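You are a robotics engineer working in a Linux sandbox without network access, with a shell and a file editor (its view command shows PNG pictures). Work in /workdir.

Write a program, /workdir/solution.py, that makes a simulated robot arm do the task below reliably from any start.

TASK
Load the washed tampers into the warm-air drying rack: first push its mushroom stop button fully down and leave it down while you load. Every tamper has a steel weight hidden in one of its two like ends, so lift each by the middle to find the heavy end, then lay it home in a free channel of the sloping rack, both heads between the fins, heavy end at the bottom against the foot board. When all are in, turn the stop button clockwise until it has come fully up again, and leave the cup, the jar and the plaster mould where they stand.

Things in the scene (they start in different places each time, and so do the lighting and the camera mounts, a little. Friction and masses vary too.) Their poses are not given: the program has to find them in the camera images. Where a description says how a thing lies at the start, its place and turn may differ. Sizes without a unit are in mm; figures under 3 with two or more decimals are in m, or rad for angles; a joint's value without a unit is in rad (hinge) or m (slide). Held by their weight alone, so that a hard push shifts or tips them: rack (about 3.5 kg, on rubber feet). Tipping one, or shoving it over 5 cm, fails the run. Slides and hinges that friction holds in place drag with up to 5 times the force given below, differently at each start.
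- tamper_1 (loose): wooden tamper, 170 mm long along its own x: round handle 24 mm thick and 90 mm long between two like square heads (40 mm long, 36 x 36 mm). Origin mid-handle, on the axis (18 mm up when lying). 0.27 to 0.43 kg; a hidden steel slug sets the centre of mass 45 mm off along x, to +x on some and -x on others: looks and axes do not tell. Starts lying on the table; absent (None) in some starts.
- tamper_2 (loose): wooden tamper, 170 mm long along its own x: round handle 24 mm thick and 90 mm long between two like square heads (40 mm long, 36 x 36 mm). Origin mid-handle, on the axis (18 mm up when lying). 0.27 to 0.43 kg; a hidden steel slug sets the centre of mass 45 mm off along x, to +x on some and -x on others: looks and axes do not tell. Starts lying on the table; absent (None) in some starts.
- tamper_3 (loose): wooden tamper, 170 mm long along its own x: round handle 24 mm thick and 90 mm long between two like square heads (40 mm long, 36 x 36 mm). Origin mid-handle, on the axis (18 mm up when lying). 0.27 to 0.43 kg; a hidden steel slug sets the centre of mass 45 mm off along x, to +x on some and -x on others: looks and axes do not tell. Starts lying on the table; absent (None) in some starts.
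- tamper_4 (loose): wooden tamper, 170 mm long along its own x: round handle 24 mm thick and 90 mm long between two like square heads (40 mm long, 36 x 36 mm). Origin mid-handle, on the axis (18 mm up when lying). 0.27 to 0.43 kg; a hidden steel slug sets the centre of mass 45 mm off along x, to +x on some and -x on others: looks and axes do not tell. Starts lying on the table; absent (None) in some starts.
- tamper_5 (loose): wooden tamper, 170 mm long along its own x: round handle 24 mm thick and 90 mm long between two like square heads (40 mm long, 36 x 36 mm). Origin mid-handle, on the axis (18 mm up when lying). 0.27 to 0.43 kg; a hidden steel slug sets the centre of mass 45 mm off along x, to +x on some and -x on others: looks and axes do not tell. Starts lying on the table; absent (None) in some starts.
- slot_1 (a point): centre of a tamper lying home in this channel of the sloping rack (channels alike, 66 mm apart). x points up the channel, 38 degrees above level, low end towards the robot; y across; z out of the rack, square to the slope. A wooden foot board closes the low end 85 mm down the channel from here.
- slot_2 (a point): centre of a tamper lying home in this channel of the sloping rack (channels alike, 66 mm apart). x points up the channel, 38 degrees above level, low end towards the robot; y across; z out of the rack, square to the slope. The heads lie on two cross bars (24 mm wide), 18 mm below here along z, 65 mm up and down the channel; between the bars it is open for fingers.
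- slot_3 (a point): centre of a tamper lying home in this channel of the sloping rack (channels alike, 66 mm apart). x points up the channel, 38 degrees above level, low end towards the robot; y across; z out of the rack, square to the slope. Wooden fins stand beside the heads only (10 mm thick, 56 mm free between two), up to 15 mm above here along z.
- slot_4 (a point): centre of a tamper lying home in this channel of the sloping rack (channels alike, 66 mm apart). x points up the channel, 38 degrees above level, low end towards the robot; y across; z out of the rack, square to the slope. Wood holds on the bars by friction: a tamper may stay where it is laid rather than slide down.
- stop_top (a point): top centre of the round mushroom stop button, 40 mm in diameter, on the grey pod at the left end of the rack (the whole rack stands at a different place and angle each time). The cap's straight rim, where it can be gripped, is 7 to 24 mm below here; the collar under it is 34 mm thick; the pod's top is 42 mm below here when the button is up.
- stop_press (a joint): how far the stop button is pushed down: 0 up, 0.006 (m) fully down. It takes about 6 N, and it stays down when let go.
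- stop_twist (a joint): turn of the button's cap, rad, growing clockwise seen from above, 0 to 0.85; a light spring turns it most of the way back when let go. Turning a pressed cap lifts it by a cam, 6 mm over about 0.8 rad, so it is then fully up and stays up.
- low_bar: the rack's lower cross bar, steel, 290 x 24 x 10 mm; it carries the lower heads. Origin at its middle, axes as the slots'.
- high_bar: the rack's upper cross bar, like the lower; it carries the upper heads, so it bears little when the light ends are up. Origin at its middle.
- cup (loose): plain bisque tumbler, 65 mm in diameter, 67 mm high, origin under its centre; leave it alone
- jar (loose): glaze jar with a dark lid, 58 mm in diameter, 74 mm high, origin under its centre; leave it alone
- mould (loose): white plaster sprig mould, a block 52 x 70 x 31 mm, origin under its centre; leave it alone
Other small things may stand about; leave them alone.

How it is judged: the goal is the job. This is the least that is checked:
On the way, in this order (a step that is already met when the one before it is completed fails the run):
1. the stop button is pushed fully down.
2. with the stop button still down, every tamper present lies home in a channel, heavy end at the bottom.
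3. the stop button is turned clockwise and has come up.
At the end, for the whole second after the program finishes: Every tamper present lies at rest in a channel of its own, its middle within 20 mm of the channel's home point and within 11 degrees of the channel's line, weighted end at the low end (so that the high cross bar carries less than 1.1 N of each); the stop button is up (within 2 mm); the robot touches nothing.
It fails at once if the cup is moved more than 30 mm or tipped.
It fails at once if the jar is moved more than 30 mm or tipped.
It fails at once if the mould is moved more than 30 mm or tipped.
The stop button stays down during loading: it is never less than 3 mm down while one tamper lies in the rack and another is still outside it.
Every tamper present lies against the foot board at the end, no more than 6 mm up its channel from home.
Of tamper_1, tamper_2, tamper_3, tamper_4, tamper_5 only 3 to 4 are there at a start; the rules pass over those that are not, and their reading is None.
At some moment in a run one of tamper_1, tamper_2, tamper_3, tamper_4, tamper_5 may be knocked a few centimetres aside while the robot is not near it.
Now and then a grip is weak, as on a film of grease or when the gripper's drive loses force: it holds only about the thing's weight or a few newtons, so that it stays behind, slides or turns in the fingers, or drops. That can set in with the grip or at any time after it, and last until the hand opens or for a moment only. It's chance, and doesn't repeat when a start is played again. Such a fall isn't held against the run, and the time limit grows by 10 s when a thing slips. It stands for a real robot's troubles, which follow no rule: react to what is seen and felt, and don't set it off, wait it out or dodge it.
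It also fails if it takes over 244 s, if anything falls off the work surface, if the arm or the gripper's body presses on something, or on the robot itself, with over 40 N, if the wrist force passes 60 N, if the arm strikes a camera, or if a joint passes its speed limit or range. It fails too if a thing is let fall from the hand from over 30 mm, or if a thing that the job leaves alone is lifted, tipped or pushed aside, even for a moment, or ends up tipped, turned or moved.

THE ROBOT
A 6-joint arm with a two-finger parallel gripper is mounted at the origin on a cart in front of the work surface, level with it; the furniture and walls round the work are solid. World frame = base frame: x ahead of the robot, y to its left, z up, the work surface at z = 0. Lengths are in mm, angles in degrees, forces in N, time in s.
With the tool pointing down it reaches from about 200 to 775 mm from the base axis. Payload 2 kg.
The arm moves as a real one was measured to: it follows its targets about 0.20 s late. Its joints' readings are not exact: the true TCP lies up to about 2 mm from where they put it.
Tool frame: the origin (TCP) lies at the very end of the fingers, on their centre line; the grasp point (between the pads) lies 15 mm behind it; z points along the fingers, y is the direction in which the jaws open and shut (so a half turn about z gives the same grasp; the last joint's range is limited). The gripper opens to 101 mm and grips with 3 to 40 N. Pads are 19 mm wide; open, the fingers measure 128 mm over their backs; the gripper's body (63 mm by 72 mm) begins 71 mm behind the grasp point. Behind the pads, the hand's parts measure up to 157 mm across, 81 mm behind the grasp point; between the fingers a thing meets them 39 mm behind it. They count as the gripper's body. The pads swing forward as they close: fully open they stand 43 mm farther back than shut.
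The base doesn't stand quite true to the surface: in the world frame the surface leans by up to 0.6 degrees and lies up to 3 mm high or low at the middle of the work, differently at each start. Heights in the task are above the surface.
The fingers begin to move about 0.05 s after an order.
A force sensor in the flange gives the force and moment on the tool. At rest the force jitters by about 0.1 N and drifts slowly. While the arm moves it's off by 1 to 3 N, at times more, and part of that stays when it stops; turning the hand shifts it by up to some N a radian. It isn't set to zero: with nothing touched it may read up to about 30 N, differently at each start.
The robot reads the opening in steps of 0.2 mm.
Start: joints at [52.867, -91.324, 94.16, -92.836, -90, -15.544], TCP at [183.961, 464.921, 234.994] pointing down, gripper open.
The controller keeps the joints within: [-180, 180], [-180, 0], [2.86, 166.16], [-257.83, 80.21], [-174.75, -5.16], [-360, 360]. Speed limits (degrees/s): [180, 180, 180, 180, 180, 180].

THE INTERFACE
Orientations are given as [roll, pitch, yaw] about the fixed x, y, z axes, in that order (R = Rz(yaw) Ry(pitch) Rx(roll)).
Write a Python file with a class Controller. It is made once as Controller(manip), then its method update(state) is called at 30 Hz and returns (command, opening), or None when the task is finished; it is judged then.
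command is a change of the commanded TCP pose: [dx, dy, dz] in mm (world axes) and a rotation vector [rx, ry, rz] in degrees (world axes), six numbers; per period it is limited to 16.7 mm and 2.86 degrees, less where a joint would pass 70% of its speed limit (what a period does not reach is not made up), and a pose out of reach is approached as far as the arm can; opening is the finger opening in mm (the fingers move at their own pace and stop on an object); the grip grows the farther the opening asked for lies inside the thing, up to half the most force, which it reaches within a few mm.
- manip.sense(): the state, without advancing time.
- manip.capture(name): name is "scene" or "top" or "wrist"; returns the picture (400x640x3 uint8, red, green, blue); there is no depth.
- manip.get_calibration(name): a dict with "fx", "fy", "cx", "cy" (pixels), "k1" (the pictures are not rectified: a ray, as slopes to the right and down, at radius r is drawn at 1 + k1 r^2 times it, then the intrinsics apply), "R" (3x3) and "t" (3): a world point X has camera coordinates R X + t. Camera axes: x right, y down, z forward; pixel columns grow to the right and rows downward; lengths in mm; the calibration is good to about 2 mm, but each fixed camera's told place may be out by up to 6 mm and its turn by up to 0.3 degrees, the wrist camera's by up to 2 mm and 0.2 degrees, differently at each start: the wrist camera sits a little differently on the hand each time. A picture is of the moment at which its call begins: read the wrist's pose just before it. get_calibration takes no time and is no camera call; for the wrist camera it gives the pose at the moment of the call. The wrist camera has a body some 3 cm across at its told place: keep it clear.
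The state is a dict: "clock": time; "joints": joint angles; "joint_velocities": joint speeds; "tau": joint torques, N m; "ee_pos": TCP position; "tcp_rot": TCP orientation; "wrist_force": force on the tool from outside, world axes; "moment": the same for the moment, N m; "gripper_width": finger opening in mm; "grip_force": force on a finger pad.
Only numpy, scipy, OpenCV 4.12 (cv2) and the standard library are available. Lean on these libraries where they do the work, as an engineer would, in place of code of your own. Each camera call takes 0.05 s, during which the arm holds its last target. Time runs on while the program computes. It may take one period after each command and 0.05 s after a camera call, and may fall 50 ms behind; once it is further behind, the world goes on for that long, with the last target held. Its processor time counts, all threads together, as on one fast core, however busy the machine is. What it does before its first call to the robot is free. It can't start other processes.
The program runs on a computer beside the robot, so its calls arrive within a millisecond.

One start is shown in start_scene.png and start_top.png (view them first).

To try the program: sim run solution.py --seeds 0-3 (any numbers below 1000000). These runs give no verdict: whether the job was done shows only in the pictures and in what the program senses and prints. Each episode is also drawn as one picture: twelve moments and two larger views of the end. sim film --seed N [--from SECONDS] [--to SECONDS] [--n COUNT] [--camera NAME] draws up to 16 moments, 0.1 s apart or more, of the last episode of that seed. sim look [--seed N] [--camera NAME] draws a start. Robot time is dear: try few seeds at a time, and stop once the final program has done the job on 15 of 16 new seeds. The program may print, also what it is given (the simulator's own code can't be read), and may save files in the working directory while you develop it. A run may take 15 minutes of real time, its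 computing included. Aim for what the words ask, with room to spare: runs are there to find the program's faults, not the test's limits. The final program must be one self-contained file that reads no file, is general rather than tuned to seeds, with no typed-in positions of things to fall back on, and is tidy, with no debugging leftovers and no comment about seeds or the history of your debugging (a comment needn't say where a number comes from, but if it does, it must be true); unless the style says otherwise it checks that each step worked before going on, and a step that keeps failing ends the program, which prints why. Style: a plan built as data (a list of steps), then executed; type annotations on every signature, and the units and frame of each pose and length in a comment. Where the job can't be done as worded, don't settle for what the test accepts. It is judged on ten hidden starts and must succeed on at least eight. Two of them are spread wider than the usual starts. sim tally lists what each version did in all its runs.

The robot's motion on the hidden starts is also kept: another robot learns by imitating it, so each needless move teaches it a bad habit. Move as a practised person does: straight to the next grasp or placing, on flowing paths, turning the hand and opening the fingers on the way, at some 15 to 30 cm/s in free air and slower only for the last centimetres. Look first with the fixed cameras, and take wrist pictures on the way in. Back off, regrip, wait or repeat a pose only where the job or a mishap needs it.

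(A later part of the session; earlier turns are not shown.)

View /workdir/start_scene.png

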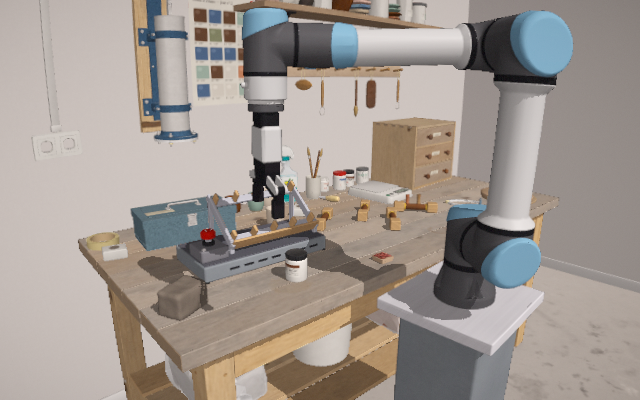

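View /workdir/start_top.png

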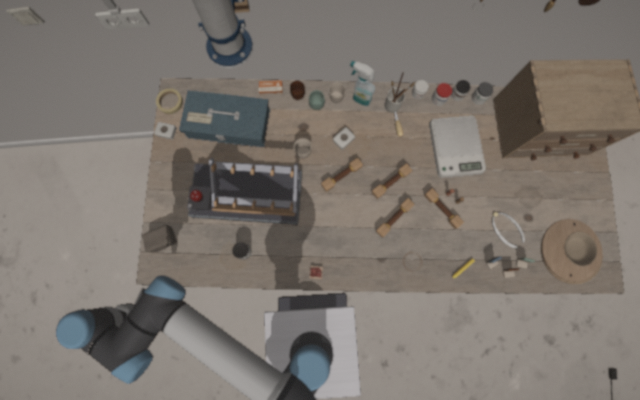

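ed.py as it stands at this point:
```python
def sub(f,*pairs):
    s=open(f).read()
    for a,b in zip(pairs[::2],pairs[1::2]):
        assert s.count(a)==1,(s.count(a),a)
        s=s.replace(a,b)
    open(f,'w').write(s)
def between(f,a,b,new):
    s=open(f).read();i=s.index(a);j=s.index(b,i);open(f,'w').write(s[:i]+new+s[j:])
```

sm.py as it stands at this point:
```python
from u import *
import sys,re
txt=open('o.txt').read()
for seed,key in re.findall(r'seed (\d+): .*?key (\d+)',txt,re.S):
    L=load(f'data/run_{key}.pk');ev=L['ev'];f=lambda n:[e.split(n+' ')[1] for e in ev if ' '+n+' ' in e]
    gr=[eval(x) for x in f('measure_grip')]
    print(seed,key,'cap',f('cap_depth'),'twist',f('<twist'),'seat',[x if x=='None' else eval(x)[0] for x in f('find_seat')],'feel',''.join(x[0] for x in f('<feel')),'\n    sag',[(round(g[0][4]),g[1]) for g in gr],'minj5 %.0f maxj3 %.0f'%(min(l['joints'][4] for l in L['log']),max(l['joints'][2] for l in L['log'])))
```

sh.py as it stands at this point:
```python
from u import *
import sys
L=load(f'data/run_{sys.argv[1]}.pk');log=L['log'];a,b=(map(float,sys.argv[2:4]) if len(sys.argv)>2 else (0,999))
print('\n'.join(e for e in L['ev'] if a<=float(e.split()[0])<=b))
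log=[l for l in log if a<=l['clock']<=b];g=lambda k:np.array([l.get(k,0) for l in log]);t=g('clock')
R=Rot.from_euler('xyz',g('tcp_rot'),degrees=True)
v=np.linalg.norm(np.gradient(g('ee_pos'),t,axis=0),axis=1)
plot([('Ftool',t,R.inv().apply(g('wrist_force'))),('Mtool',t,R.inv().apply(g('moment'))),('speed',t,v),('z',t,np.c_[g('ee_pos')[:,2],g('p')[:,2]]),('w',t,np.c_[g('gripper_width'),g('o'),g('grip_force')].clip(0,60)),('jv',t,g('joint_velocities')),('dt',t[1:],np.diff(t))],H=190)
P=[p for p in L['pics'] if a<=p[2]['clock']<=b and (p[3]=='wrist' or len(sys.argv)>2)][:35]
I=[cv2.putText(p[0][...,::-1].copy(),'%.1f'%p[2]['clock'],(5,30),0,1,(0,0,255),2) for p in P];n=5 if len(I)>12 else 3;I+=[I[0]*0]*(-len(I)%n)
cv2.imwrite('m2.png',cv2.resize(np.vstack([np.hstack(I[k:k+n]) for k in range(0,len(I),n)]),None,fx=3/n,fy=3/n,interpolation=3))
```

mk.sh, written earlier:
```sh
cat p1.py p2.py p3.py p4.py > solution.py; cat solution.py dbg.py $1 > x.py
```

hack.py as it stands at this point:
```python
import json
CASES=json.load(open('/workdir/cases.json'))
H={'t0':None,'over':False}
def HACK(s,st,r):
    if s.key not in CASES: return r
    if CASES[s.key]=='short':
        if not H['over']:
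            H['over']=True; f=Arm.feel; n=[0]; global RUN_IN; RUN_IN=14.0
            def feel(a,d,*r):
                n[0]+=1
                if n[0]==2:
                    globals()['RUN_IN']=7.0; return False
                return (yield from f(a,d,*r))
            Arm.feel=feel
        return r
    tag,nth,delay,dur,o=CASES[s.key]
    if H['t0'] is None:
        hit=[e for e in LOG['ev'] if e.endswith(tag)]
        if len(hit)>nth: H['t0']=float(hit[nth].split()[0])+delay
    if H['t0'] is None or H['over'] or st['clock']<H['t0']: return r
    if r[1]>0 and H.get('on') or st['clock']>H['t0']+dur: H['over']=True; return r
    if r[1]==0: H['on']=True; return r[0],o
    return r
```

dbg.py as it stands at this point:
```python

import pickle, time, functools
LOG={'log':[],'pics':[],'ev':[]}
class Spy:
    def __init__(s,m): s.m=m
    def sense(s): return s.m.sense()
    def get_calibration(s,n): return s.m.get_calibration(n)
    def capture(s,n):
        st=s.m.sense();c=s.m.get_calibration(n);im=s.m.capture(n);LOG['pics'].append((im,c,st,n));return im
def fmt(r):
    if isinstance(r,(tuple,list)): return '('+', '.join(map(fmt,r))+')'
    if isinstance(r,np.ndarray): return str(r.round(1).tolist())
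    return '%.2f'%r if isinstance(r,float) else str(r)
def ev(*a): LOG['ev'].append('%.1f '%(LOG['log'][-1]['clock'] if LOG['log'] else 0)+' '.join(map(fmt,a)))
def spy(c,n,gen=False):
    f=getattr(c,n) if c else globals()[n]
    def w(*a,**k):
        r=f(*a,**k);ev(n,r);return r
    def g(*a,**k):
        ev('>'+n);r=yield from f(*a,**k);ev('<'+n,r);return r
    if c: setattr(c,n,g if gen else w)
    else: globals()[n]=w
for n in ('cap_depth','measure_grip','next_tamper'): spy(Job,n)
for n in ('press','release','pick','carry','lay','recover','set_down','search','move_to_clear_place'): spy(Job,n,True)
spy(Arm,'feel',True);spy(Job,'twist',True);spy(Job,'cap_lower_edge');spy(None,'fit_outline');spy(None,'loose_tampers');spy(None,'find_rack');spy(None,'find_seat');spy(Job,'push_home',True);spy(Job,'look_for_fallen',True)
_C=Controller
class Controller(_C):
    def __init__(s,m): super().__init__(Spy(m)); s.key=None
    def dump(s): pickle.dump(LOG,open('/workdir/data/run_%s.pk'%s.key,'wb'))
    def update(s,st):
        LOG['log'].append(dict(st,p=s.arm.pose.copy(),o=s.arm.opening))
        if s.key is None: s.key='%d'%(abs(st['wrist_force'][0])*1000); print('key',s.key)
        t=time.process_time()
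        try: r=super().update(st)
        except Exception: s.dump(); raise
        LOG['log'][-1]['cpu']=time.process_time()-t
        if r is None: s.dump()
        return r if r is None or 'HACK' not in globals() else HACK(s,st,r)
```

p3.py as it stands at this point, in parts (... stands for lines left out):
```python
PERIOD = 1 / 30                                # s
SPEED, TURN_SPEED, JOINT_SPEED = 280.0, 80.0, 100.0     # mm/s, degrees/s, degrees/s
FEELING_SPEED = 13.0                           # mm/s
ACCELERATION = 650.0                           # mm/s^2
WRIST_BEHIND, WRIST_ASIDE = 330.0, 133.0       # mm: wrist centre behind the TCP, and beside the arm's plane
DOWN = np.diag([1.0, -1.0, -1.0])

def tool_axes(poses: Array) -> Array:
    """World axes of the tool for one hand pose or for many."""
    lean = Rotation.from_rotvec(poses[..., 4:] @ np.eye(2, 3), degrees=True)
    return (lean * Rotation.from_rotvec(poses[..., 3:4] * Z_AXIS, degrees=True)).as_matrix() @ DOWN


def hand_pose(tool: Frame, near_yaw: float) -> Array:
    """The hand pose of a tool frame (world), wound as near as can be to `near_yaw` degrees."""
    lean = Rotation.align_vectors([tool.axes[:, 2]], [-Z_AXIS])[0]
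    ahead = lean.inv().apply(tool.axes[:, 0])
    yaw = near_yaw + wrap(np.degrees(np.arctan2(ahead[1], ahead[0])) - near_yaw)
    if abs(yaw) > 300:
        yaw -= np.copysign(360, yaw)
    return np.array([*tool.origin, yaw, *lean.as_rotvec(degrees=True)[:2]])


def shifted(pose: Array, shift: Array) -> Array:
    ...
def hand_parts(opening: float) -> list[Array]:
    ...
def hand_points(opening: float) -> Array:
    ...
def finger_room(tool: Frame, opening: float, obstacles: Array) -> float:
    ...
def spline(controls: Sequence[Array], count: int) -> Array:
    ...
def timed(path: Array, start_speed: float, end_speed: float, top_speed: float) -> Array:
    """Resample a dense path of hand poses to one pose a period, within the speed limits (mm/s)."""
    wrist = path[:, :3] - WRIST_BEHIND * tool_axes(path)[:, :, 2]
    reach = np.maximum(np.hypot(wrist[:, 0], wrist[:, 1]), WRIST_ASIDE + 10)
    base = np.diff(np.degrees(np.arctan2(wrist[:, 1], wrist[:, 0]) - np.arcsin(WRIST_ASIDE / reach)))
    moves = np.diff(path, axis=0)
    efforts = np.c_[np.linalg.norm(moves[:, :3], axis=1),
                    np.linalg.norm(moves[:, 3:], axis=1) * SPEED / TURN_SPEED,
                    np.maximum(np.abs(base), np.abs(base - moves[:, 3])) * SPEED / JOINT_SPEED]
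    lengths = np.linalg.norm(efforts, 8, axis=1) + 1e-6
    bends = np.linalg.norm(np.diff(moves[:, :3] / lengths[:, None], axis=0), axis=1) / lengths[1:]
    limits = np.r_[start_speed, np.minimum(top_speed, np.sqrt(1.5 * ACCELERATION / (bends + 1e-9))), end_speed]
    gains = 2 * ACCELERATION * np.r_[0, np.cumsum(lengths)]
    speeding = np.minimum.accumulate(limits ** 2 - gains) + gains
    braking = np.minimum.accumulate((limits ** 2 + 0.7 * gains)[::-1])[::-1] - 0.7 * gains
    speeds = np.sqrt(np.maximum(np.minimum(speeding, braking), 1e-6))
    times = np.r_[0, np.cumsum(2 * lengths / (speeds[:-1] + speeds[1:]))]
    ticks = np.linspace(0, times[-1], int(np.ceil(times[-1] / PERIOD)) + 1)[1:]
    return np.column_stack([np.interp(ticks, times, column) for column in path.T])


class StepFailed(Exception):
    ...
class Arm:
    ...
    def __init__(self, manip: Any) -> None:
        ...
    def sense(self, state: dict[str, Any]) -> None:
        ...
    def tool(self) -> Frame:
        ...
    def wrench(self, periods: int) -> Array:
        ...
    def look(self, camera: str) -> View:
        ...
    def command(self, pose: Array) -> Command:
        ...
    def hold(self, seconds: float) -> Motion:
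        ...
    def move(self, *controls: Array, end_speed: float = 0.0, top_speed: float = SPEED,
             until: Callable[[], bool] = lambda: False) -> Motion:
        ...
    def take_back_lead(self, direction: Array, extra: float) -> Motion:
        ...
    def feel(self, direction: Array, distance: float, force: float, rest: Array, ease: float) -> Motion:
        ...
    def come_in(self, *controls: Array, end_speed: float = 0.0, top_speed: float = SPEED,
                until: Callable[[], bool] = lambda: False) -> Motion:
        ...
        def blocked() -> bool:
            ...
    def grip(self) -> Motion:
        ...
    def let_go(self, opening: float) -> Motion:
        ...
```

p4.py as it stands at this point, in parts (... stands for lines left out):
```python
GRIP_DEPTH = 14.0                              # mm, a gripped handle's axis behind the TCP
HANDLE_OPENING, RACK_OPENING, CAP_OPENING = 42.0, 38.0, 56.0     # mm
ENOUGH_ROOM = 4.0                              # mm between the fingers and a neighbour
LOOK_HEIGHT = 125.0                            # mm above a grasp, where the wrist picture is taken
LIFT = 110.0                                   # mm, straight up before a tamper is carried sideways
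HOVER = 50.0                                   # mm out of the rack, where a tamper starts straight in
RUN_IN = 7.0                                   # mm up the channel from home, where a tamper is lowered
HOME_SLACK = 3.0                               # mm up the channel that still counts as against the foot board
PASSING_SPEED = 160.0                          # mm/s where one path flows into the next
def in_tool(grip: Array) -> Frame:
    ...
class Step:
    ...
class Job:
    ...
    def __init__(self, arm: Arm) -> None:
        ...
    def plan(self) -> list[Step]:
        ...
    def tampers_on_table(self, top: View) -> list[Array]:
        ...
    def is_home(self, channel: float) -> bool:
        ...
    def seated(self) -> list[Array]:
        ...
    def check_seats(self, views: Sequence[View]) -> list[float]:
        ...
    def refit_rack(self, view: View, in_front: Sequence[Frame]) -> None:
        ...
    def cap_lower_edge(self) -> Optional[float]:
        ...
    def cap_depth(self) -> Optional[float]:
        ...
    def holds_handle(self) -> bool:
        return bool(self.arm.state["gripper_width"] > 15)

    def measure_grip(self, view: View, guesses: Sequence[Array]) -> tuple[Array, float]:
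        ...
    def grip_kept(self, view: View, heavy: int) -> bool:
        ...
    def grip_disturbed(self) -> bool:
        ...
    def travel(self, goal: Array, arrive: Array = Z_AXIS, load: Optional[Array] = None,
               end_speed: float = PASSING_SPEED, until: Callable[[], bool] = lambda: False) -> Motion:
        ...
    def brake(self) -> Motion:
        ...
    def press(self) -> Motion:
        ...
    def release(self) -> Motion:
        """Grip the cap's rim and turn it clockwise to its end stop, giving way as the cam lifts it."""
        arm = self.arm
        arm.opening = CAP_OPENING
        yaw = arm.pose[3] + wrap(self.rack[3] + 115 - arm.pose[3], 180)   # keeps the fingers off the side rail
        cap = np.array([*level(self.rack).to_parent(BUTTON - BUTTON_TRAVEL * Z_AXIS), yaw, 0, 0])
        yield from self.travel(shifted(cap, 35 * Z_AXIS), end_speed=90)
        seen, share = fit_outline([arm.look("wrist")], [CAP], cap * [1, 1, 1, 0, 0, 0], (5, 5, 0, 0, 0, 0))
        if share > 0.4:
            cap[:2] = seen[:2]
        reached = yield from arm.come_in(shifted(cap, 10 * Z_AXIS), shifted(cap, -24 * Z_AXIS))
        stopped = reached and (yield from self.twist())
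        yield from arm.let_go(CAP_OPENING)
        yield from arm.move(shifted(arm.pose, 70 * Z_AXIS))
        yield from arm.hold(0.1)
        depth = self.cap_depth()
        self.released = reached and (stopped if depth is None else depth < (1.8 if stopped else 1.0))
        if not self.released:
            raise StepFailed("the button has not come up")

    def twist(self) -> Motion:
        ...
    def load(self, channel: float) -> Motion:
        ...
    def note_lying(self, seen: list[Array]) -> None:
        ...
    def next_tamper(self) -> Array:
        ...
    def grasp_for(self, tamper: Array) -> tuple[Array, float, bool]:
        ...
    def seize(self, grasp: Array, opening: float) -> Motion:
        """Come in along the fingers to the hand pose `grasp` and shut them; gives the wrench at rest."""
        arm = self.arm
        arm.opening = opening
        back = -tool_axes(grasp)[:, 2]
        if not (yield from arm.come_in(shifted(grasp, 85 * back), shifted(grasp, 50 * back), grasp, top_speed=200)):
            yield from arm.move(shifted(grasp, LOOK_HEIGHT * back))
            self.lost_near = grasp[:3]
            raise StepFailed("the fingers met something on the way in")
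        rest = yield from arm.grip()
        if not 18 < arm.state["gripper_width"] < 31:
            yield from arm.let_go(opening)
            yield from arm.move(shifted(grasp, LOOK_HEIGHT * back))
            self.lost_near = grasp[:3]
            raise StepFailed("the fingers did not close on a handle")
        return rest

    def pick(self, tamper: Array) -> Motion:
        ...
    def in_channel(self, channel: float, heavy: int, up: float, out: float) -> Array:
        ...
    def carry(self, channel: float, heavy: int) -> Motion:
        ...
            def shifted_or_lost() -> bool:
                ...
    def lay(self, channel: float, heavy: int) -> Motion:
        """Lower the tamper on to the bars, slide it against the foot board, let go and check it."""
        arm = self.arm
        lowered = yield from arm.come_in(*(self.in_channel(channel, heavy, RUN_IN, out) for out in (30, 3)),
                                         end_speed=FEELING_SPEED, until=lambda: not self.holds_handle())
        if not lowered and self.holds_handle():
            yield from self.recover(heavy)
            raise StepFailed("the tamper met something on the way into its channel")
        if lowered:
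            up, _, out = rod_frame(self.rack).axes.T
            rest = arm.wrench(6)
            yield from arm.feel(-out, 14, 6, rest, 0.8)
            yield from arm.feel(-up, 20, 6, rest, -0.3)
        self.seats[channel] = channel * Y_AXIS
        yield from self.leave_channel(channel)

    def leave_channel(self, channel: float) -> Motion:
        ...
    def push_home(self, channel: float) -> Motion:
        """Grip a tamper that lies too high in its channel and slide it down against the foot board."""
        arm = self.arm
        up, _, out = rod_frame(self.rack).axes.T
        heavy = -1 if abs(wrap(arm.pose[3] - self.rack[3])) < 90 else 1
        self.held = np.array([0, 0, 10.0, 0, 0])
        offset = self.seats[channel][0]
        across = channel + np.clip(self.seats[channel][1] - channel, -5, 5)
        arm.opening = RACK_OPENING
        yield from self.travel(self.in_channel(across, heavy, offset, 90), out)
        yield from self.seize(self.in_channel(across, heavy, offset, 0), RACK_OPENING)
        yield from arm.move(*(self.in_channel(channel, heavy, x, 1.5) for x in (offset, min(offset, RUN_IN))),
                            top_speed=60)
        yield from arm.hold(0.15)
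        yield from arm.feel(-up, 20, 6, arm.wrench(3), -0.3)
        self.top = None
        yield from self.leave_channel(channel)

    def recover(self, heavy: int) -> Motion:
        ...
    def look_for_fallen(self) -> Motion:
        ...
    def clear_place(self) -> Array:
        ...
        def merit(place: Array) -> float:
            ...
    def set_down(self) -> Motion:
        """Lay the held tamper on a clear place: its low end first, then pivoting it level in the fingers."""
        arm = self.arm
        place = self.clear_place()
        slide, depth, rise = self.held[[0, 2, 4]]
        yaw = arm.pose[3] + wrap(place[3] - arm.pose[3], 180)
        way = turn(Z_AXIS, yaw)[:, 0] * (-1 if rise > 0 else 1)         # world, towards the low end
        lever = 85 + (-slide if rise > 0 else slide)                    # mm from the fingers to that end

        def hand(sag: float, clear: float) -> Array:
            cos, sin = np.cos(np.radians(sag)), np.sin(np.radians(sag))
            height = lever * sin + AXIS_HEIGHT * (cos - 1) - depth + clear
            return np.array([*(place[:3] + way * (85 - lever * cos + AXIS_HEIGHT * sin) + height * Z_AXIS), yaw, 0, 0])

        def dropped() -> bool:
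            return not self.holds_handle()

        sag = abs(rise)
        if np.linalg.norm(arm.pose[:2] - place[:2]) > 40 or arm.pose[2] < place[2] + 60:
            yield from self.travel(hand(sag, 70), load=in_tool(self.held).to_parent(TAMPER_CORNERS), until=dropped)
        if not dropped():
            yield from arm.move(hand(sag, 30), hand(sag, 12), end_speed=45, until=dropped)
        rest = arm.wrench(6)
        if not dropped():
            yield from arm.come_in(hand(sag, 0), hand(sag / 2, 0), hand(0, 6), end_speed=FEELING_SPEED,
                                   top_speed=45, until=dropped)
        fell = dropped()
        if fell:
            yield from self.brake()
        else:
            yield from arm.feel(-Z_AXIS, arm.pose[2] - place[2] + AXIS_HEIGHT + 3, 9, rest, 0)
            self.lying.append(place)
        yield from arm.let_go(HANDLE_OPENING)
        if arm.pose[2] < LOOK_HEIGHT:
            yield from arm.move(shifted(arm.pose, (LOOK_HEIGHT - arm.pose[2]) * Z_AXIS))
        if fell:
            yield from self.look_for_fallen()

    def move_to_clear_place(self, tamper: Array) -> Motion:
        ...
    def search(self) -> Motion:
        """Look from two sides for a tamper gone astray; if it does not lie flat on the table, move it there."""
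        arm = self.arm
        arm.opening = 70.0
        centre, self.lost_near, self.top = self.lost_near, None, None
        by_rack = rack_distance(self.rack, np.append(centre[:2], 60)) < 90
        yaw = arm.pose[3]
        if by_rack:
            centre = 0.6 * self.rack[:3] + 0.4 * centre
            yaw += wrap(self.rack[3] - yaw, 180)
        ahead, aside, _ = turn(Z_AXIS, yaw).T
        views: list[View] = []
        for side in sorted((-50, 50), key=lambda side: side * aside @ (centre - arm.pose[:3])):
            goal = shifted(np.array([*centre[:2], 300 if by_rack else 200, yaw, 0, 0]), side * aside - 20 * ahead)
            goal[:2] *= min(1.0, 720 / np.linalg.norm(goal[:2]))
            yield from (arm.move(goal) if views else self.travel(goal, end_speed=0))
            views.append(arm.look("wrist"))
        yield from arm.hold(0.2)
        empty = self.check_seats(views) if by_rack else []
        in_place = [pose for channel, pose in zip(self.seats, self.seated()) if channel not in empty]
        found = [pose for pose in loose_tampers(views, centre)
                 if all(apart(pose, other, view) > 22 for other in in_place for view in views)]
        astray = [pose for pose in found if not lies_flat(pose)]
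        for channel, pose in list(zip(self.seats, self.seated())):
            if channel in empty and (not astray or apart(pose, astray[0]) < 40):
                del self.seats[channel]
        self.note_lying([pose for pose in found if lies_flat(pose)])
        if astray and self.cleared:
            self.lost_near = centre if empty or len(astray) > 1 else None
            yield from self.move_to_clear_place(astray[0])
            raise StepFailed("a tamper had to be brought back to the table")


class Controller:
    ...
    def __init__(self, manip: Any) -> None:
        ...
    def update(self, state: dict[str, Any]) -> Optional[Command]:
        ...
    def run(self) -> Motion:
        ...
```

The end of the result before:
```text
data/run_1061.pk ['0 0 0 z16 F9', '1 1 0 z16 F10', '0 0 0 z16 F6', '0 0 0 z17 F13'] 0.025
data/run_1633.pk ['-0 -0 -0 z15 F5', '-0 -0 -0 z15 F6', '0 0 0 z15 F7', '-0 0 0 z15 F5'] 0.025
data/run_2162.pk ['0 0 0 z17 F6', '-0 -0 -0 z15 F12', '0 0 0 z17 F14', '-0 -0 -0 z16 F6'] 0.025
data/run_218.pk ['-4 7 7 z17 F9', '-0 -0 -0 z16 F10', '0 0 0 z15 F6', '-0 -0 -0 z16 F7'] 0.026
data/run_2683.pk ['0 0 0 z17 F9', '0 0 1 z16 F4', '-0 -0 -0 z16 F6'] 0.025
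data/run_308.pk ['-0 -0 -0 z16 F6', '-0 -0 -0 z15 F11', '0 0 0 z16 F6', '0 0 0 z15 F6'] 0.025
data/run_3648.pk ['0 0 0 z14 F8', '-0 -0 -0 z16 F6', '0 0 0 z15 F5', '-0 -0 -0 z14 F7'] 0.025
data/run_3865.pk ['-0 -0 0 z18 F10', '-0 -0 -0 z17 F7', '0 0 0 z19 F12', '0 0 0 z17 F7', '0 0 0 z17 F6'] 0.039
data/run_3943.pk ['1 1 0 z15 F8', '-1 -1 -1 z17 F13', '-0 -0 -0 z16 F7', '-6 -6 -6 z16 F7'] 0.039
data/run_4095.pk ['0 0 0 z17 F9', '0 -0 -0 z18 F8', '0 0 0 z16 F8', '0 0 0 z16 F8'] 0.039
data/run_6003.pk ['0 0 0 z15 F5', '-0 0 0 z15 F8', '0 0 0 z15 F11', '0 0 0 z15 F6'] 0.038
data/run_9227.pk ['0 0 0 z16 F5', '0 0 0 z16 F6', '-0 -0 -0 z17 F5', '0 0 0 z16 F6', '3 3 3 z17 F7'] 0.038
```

```bash
cd /workdir; python3 - <<'E'
from ed import *
between('hack.py',"            H['over']=True; f=Arm.feel","        return r\n    tag","""            H['over']=True; f=find_seat; n=[0]
            def fs(*a):
                r=f(*a); n[0]+=1
                return r+[5,0,0] if n[0] in (2,6) else r
            globals()['find_seat']=fs
""")
sub('dbg.py',"s.key=None\n","s.key=None; import atexit; atexit.register(s.dump)\n")
E
echo '{"9227":[">lay",1,0.1,99,23.3],"1633":"short","3865":[">carry",1,1.7,99,23.3],"2162":[">lay",2,-0.0,0.35,45],"1061":[">carry",2,1.6,0.35,45],"2683":[">carry",2,1.6,0.35,45]}' > cases.json; sh mk.sh hack.py;  sim run x.py --seeds 1,4,5,6,7,10 | tee o.txt ; python3 sm.py
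```

```text
seed 1: ran (75.15 s, 1.63 s of it while the program computed)
  peaks (forces smoothed over 0.04 s; joint_speed as a share of its limit): {'wrist_N': 33.1, 'joint_speed': 0.62}
  printed:
    key 1061
    28.2 s, load channel 3: the tamper slipped on the way
    41.0 s, load channel 3: a tamper had to be brought back to the table
    all tampers are loaded and the stop button is up
seed 4: ran (46.18 s)
  peaks (forces smoothed over 0.04 s; joint_speed as a share of its limit): {'wrist_N': 25.24, 'joint_speed': 0.47}
  printed:
    key 9227
    all tampers are loaded and the stop button is up
seed 5: ran (53.05 s)
  peaks (forces smoothed over 0.04 s; joint_speed as a share of its limit): {'wrist_N': 26.77, 'joint_speed': 0.46}
  printed:
    key 1633
    all tampers are loaded and the stop button is up
seed 6: ran (39.5 s)
  peaks (forces smoothed over 0.04 s; joint_speed as a share of its limit): {'wrist_N': 25.15, 'joint_speed': 0.51}
  printed:
    key 3865
    all tampers are loaded and the stop button is up
seed 7: ran (69.03 s, 1.87 s of it while the program computed)
  peaks (forces smoothed over 0.04 s; joint_speed as a share of its limit): {'wrist_N': 26.77, 'joint_speed': 0.66}
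  printed:
    key 2162
    33.7 s, load channel 4: a tamper does not lie properly in its channel
    46.9 s, load channel 4: a tamper had to be brought back to the table
    all tampers are loaded and the stop button is up
seed 10: ran (51.38 s, 0.11 s of it while the program computed)
  peaks (forces smoothed over 0.04 s; joint_speed as a share of its limit): {'wrist_N': 33.71, 'joint_speed': 0.48}
  printed:
    key 2683
    28.4 s, load channel 4: the tamper slipped on the way
    38.3 s, load channel 4: the tamper slipped as it was lifted
    all tampers are loaded and the stop button is up
seed 1 drawn, picture: /workdir/pics/film_43_1.png
seed 4 drawn, picture: /workdir/pics/film_43_4.png
seed 5 drawn, picture: /workdir/pics/film_43_5.png
seed 6 drawn, picture: /workdir/pics/film_43_6.png
seed 7 drawn, picture: /workdir/pics/film_43_7.png
seed 10 drawn, picture: /workdir/pics/film_43_10.png
6 run
1 1061 cap ['7.41', '0.13'] twist ['True'] seat [-1.0, -1.0, -1.0, 2.0, 'None', 'None', 1.5, 0.5, 0.0, 0.0, 0.0, 0.0, 0.5, 0.5, 0.0, -0.5] feel TTTTTTTTTTT 
    sag [(4, 0.88), (4, 0.83), (3, 0.81), (2, 0.89), (3, 0.83), (33, 0.21), (21, 0.22), (26, 0.56), (-5, 0.85), (-3, 0.65), (-18, 0.82), (-17, 0.82), (-4, 0.88), (-3, 0.65)] minj5 -91 maxj3 147
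4 9227 cap ['6.98', '-0.04'] twist ['True'] seat [-0.5, 0.5, 0.5, 0.5, 0.5, 0.0, 0.5, 0.5, 0.5, 0.5] feel TTTTTTTT 
    sag [(0, 0.88), (1, 0.88), (-4, 0.9), (-3, 0.71), (-4, 0.85), (-3, 0.73), (-10, 0.84), (-10, 0.9)] minj5 -107 maxj3 130
5 1633 cap ['7.72', '-0.16'] twist ['True'] seat [-0.5, -1.5, -1.5, -1.5, -1.0, -0.5, -0.5, 0.0, -1.0, -1.0, 0.0, 1.0, 0.5, 0.5, -0.5] feel TTTTTTTTTT 
    sag [(23, 0.9), (25, 0.79), (4, 0.7), (5, 0.76), (-1, 0.75), (0, 0.71), (-9, 0.78), (-9, 0.61)] minj5 -107 maxj3 126
6 3865 cap ['7.96', '0.12'] twist ['True'] seat [-1.0, 0.5, 0.0, 0.0, -0.5, 0.0] feel TTTTTT 
    sag [(6, 0.83), (6, 0.77), (-7, 0.9), (-8, 0.71), (5, 0.81), (5, 0.71)] minj5 -100 maxj3 140
7 2162 cap ['7.59', '0.41'] twist ['True'] seat [1.0, -1.0, 0.0, -0.5, -0.5, 'None', 2.0, 3.0, 'None', 'None', 3.0, 2.0, 'None', 'None', -1.0, -1.5, -0.5, -1.0, 0.0] feel TTTTFFTTTT 
    sag [(-3, 0.88), (-2, 0.69), (1, 0.83), (1, 0.77), (0, 0.92), (0, 0.94), (24, 0.48), (1, 0.81), (1, 0.73)] minj5 -106 maxj3 145
10 2683 cap ['7.17', '0.04'] twist ['True'] seat [0.5, 0.5, 0.0, 0.0, -0.5, 0.0] feel TTTTTTT 
    sag [(-6, 0.79), (-4, 0.46), (-7, 0.83), (-5, 0.75), (1, 0.81), (-10, 0.3), (39, 0.13), (29, 0.05), (57, 0.44), (1, 0.85), (1, 0.9)] minj5 -95 maxj3 131
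```

```bash
cd /workdir; python3 sh.py 2162 29 48 | grep -v fit_outline; cp m2.png m3.png; cp m.png m4.png; python3 sh.py 2683 27 40 | grep -v fit_outline; cp m2.png m5.png;  python3 sh.py 1061 27 42 | grep -v fit_outline; python3 -c "
import cv2,numpy as np
cv2.imwrite('m2.png',np.vstack([cv2.resize(cv2.imread(f),(1600,int(cv2.imread(f).shape[0]/1.2)))[:700] for f in ('m3.png','m5.png','m2.png')]))"
```

View /workdir/m2.png

View /workdir/m4.png

```text
29.9 measure_grip ([0.4, -0.1, 12.1, 0.0, 0.2], 0.94)
29.9 <carry None
29.9 >lay
30.4 >feel
31.5 <feel False
31.5 >feel
33.0 <feel False
33.7 find_seat [-0.5, 34.8, 0.0]
33.7 find_seat [-0.5, -36.0, 0.0]
33.7 find_seat None
33.7 >search
36.1 find_seat [2.0, 33.5, 0.0]
36.1 find_seat [3.0, -36.3, 0.0]
36.1 find_seat None
36.1 find_seat None
36.1 loose_tampers ([495.4, 142.4, 135.7, 172.9, -38.2], [503.6, 211.7, 135.7, 172.9, -38.3], [370.3, 97.5, 75.9, 168.6, -44.7])
36.1 >move_to_clear_place
41.7 measure_grip ([-0.6, -0.1, 9.7, 0.0, 23.7], 0.48)
41.7 >set_down
45.3 >feel
45.8 <feel True
46.9 <set_down None
46.9 <move_to_clear_place None
46.9 >search
27.1 measure_grip ([2.2, -1.3, 13.5, 0.0, -9.9], 0.30)
27.1 >recover
27.3 measure_grip ([-0.1, -0.3, 10.1, 0.0, 38.9], 0.13)
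27.3 >set_down
27.9 >look_for_fallen
28.4 <look_for_fallen None
28.4 <set_down None
28.4 <recover None
28.4 next_tamper [536.2, -150.8, 17.7, 42.5, 0.0]
28.4 >pick
31.5 measure_grip ([0.8, -0.3, 14.0, 0.0, 29.4], 0.05)
31.5 >recover
31.7 measure_grip ([-28.0, -0.1, 10.0, 0.0, 56.7], 0.44)
31.7 >set_down
35.9 >feel
37.2 <feel True
38.3 <set_down None
38.3 <recover None
38.3 next_tamper [462.5, -172.2, 16.7, 3.3, 0.0]
38.3 >pick
27.1 measure_grip ([-22.1, 0.0, 9.6, 0.0, 21.3], 0.22)
27.1 >set_down
27.7 >look_for_fallen
28.2 <look_for_fallen None
28.2 <set_down None
28.2 <recover None
28.2 >search
30.7 find_seat [2.0, 100.0, 0.0]
30.7 find_seat None
30.7 find_seat None
30.7 loose_tampers ([568.4, 177.1, 133.1, 9.6, 37.6], [556.8, 241.7, 133.4, 10.4, 37.5])
30.7 >move_to_clear_place
35.7 measure_grip ([-1.0, -1.5, 10.2, 0.0, 25.8], 0.56)
35.7 >set_down
39.3 >feel
39.8 <feel True
41.0 <set_down None
41.0 <move_to_clear_place None
41.0 >search
```

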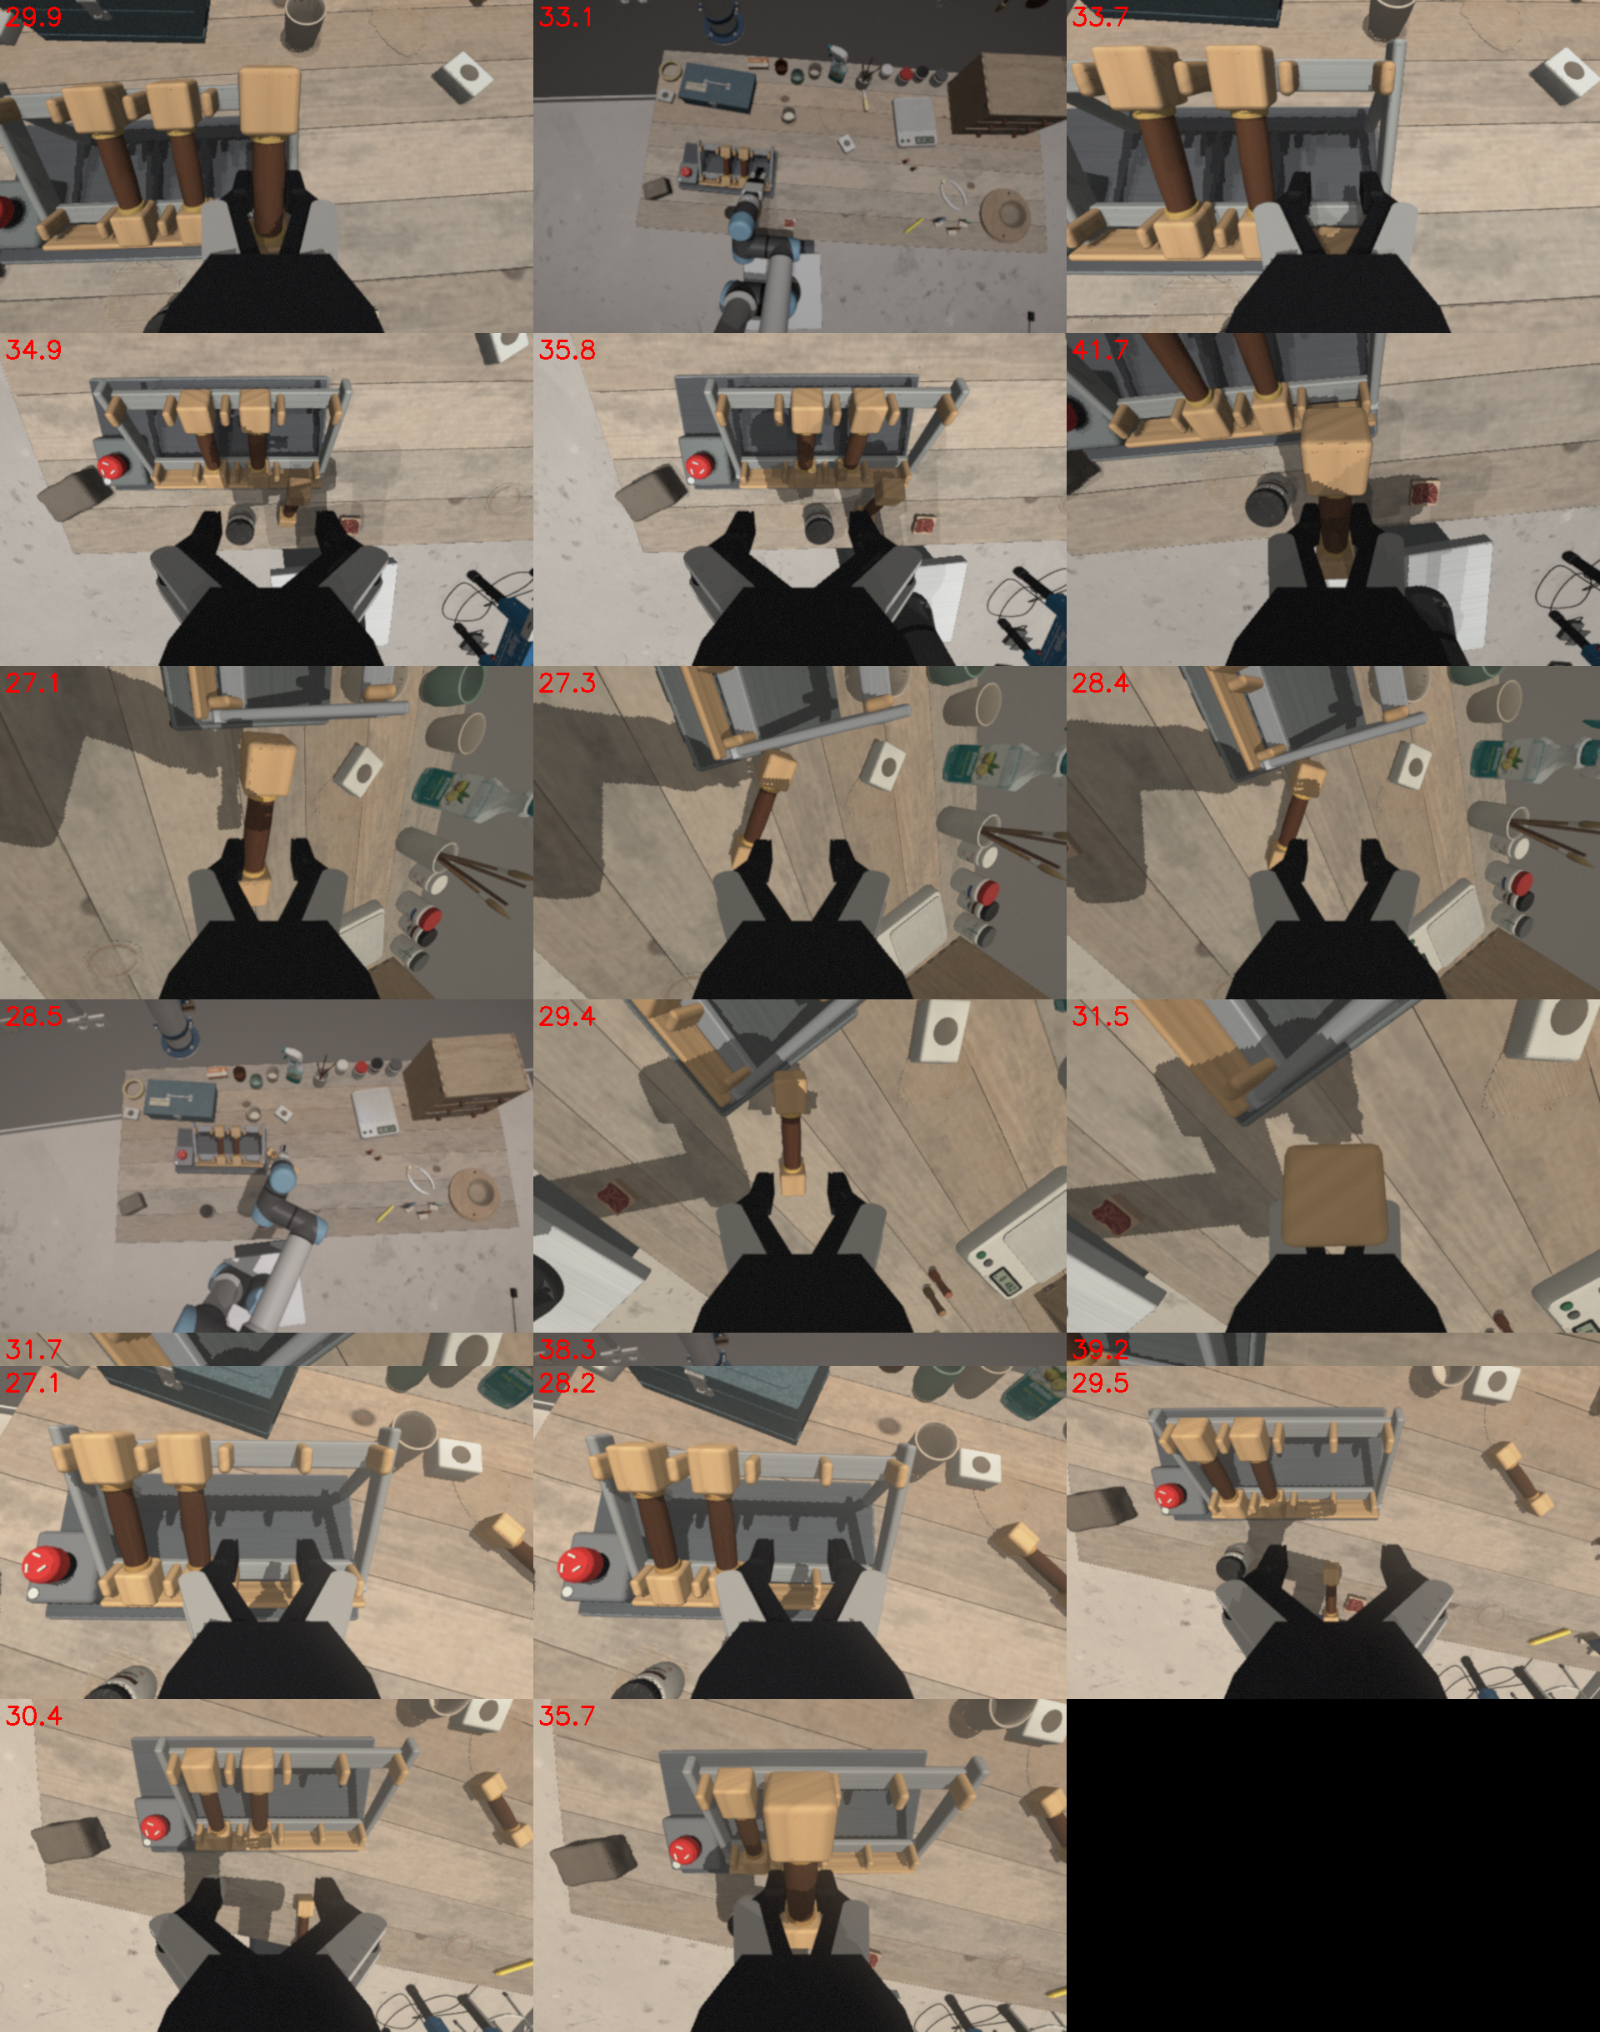

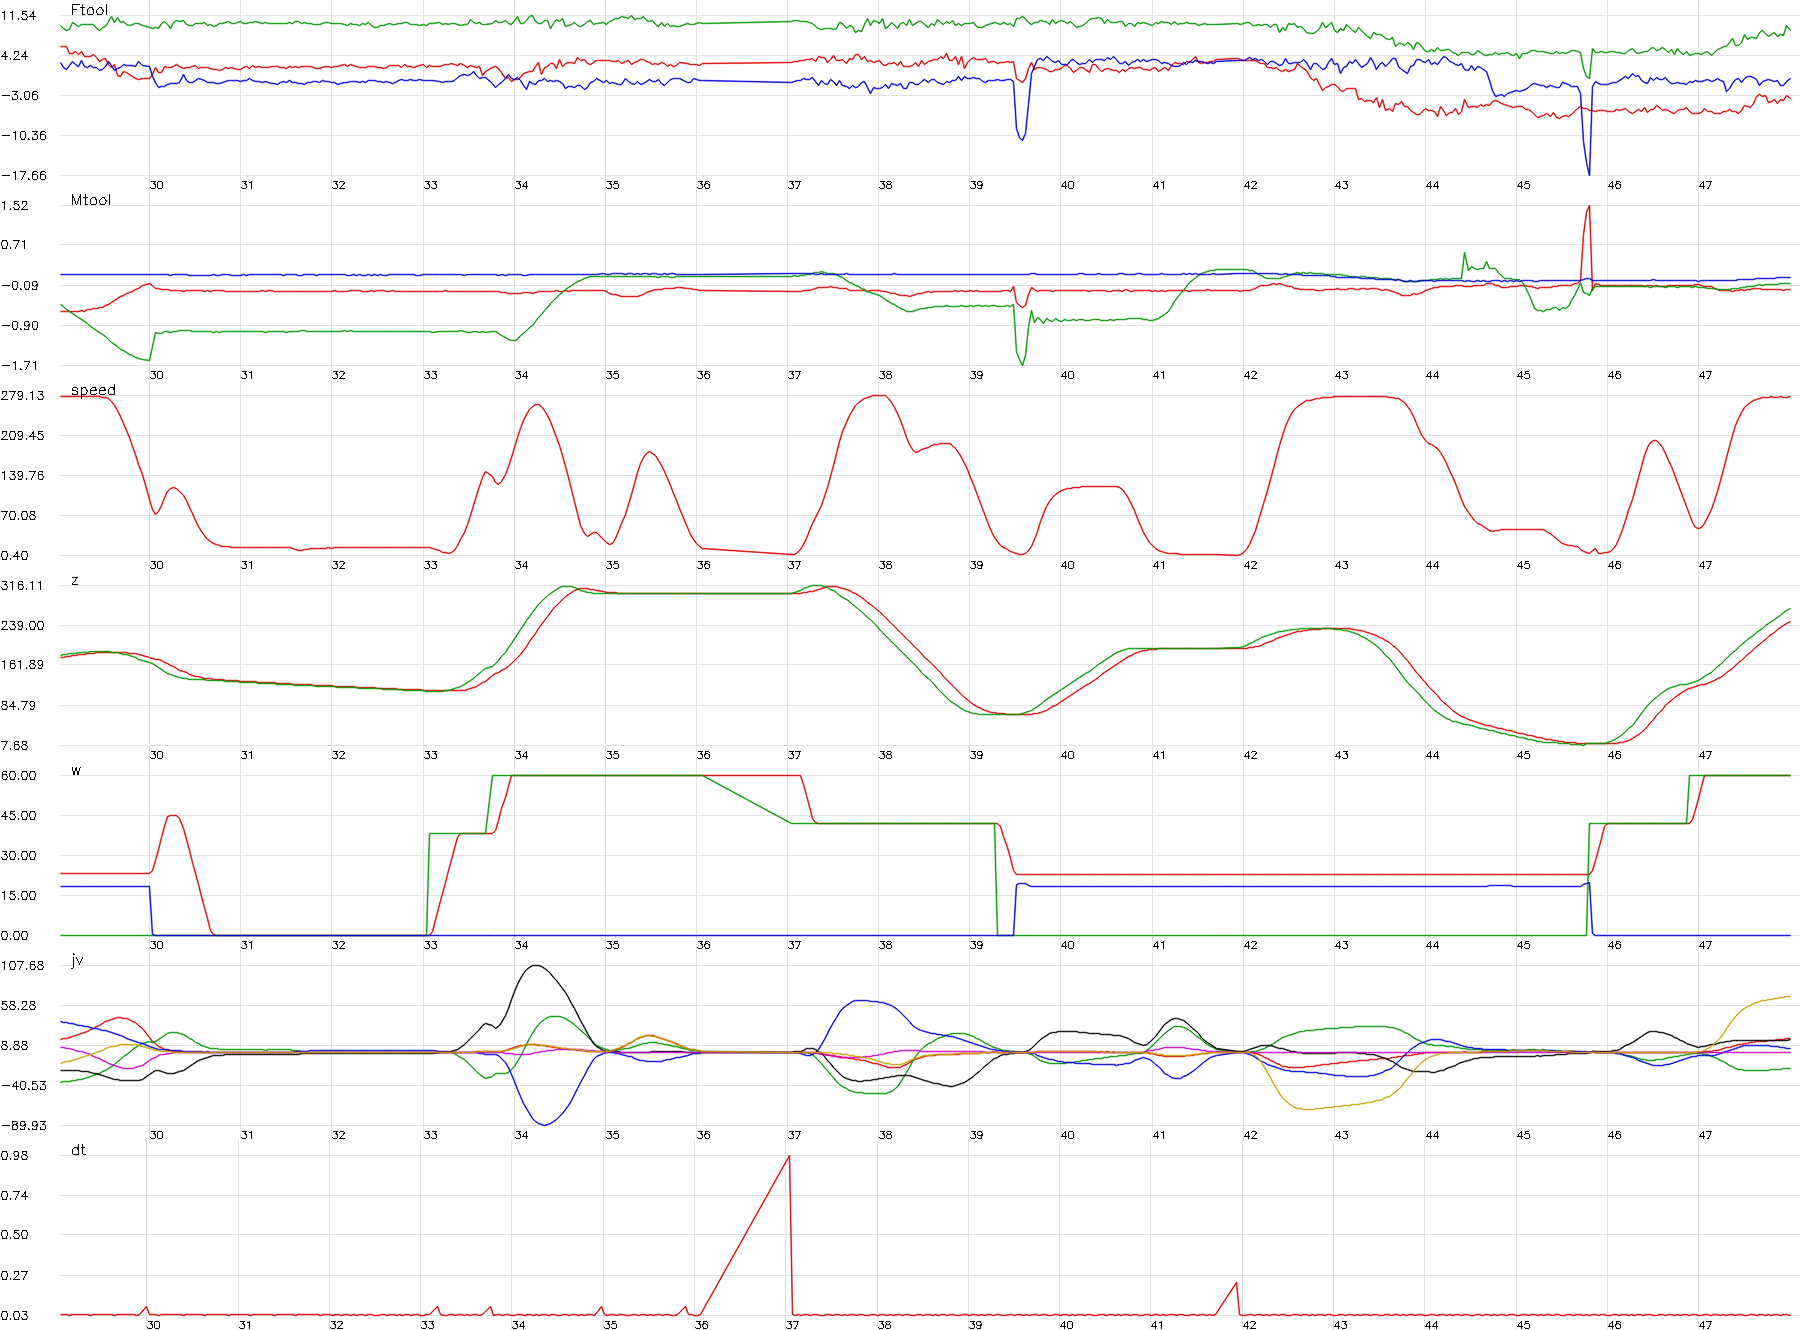

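```bash
cd /workdir; python3 - <<'E'
from ed import *
sub('p3.py','''                    np.linalg.norm(moves[:, 3:], axis=1) * SPEED / TURN_SPEED,
''','''                    np.linalg.norm(np.diff(wrist, axis=0), axis=1) * 0.8,
                    np.linalg.norm(moves[:, 3:] * [1, 1.5, 1.5], axis=1) * SPEED / TURN_SPEED,
''')
sub('p4.py','return bool(self.arm.state["gripper_width"] > 15)','return bool(17 < self.arm.state["gripper_width"] < 33)','if not 18 < arm.state["gripper_width"] < 31:','if not self.holds_handle():',
'''        if lowered:
            up, _, out = rod_frame(self.rack).axes.T
            rest = arm.wrench(6)
            yield from arm.feel(-out, 14, 6, rest, 0.8)
            yield from arm.feel(-up, 20, 6, rest, -0.3)
''','''        up, _, out = rod_frame(self.rack).axes.T
        rest = arm.wrench(6)
        for direction, distance, ease in ((-out, 14, 0.8), (-up, 20, -0.3)):
            if self.holds_handle():
                yield from arm.feel(direction, distance, 6, rest, ease)
''','yaw += wrap(self.rack[3] - yaw, 180)','yaw = unwound(self.rack[3] + 180, yaw)     # camera downhill, so that it faces the slope')
between('p4.py','        in_place = [pose','        astray = [pose','''        found = loose_tampers(views, centre)
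        for channel, seated in zip(self.seats, self.seated()):
            if channel in empty and any(apart(pose, seated) < 15 for pose in found):
                empty.remove(channel)
            if channel not in empty:
                found = [pose for pose in found if all(apart(pose, seated, view) > 22 for view in views)]
''')
sub('p3.py','''    yaw = near_yaw + wrap(np.degrees(np.arctan2(ahead[1], ahead[0])) - near_yaw)
    if abs(yaw) > 300:
        yaw -= np.copysign(360, yaw)
''','''    yaw = unwound(np.degrees(np.arctan2(ahead[1], ahead[0])), near_yaw)
''','''def hand_pose(''','''def unwound(yaw: float, near: float, period: float = 360.0) -> float:
    """The equivalent of `yaw` that is nearest to `near` and within the last joint's range; all in degrees."""
    yaw = near + wrap(yaw - near, period)
    return yaw - np.copysign(period, yaw) if abs(yaw) > 290 else yaw


def hand_pose(''')
sub('p4.py','arm.pose[3] + wrap(self.rack[3] + 115 - arm.pose[3], 180)   #','unwound(self.rack[3] + 115, arm.pose[3], 180)             #','yaw = arm.pose[3] + wrap(place[3] - arm.pose[3], 180)','yaw = unwound(place[3], arm.pose[3], 180)')
E
sh mk.sh; python3 sh.py 2683 28.3 29.6; cat > t14.py <<'E'
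exec(open('lib.py').read())
L=load('data/run_2683.pk')
for t in (28.4,29.4):
    v=view(pic(L,t));g=lying_tampers(v,np.array([536,-150,18.]),(80,80))[0];q=fit_lying(v,g);print(g,q)
    for r in (0,-14,14):
        p=q.copy();p[4]=r;p[:3]+=(v.eye-q[:3])/(v.eye[2]-q[2])*85*abs(np.sin(np.radians(r)));print(fit_outline([v],TAMPER,p,(8,8,8,4,8),(9,5,2)))
E
python3 t14.py
```

```text
28.4 fit_outline ([535.2, -152.1, 18.0, 42.4, 0.0], 0.56)
28.4 fit_outline ([536.2, -150.8, 17.7, 42.5, 0.0], 0.37)
28.4 fit_outline ([536.3, -150.8, 16.7, 42.5, -0.5], 0.39)
28.4 <look_for_fallen None
28.4 <set_down None
28.4 <recover None
28.4 next_tamper [536.2, -150.8, 17.7, 42.5, 0.0]
28.4 >pick
29.4 fit_outline ([530.2, -146.9, 17.7, 46.8, 0.0], 0.59)
29.4 fit_outline ([530.3, -146.5, 17.7, 47.5, 0.0], 0.53)
29.4 fit_outline ([529.6, -147.1, 20.8, 47.7, 4.8], 0.58)
[ 522.  -152.    18.    37.5    0. ] [ 535.10238221 -151.76798248   17.67147803   42.46634634    0.        ]
(array([ 536.17600998, -151.05126955,   16.29474834,   42.32592791,
         -0.65748587]), 0.3835616438356164)
(array([ 531.55223198, -148.14815856,   38.43829895,   40.77035432,
        -12.46564522]), 0.42857142857142855)
(array([ 531.23032463, -147.95962481,   36.30601114,   46.27734014,
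         13.04006348]), 0.6103896103896104)
[ 528. -152.   18.   45.    0.] [ 530.41779215 -146.52812113   17.76746297   47.32793214    0.        ]
(array([ 529.6038306 , -147.04566507,   20.42122421,   47.7175737 ,
          4.37623992]), 0.54)
(array([ 529.77991863, -146.79183094,   25.47143507,   47.51025293,
          5.88992433]), 0.5714285714285714)
(array([ 529.81215021, -147.20931015,   35.45022973,   47.0623165 ,
         14.78222803]), 0.5463917525773195)
```

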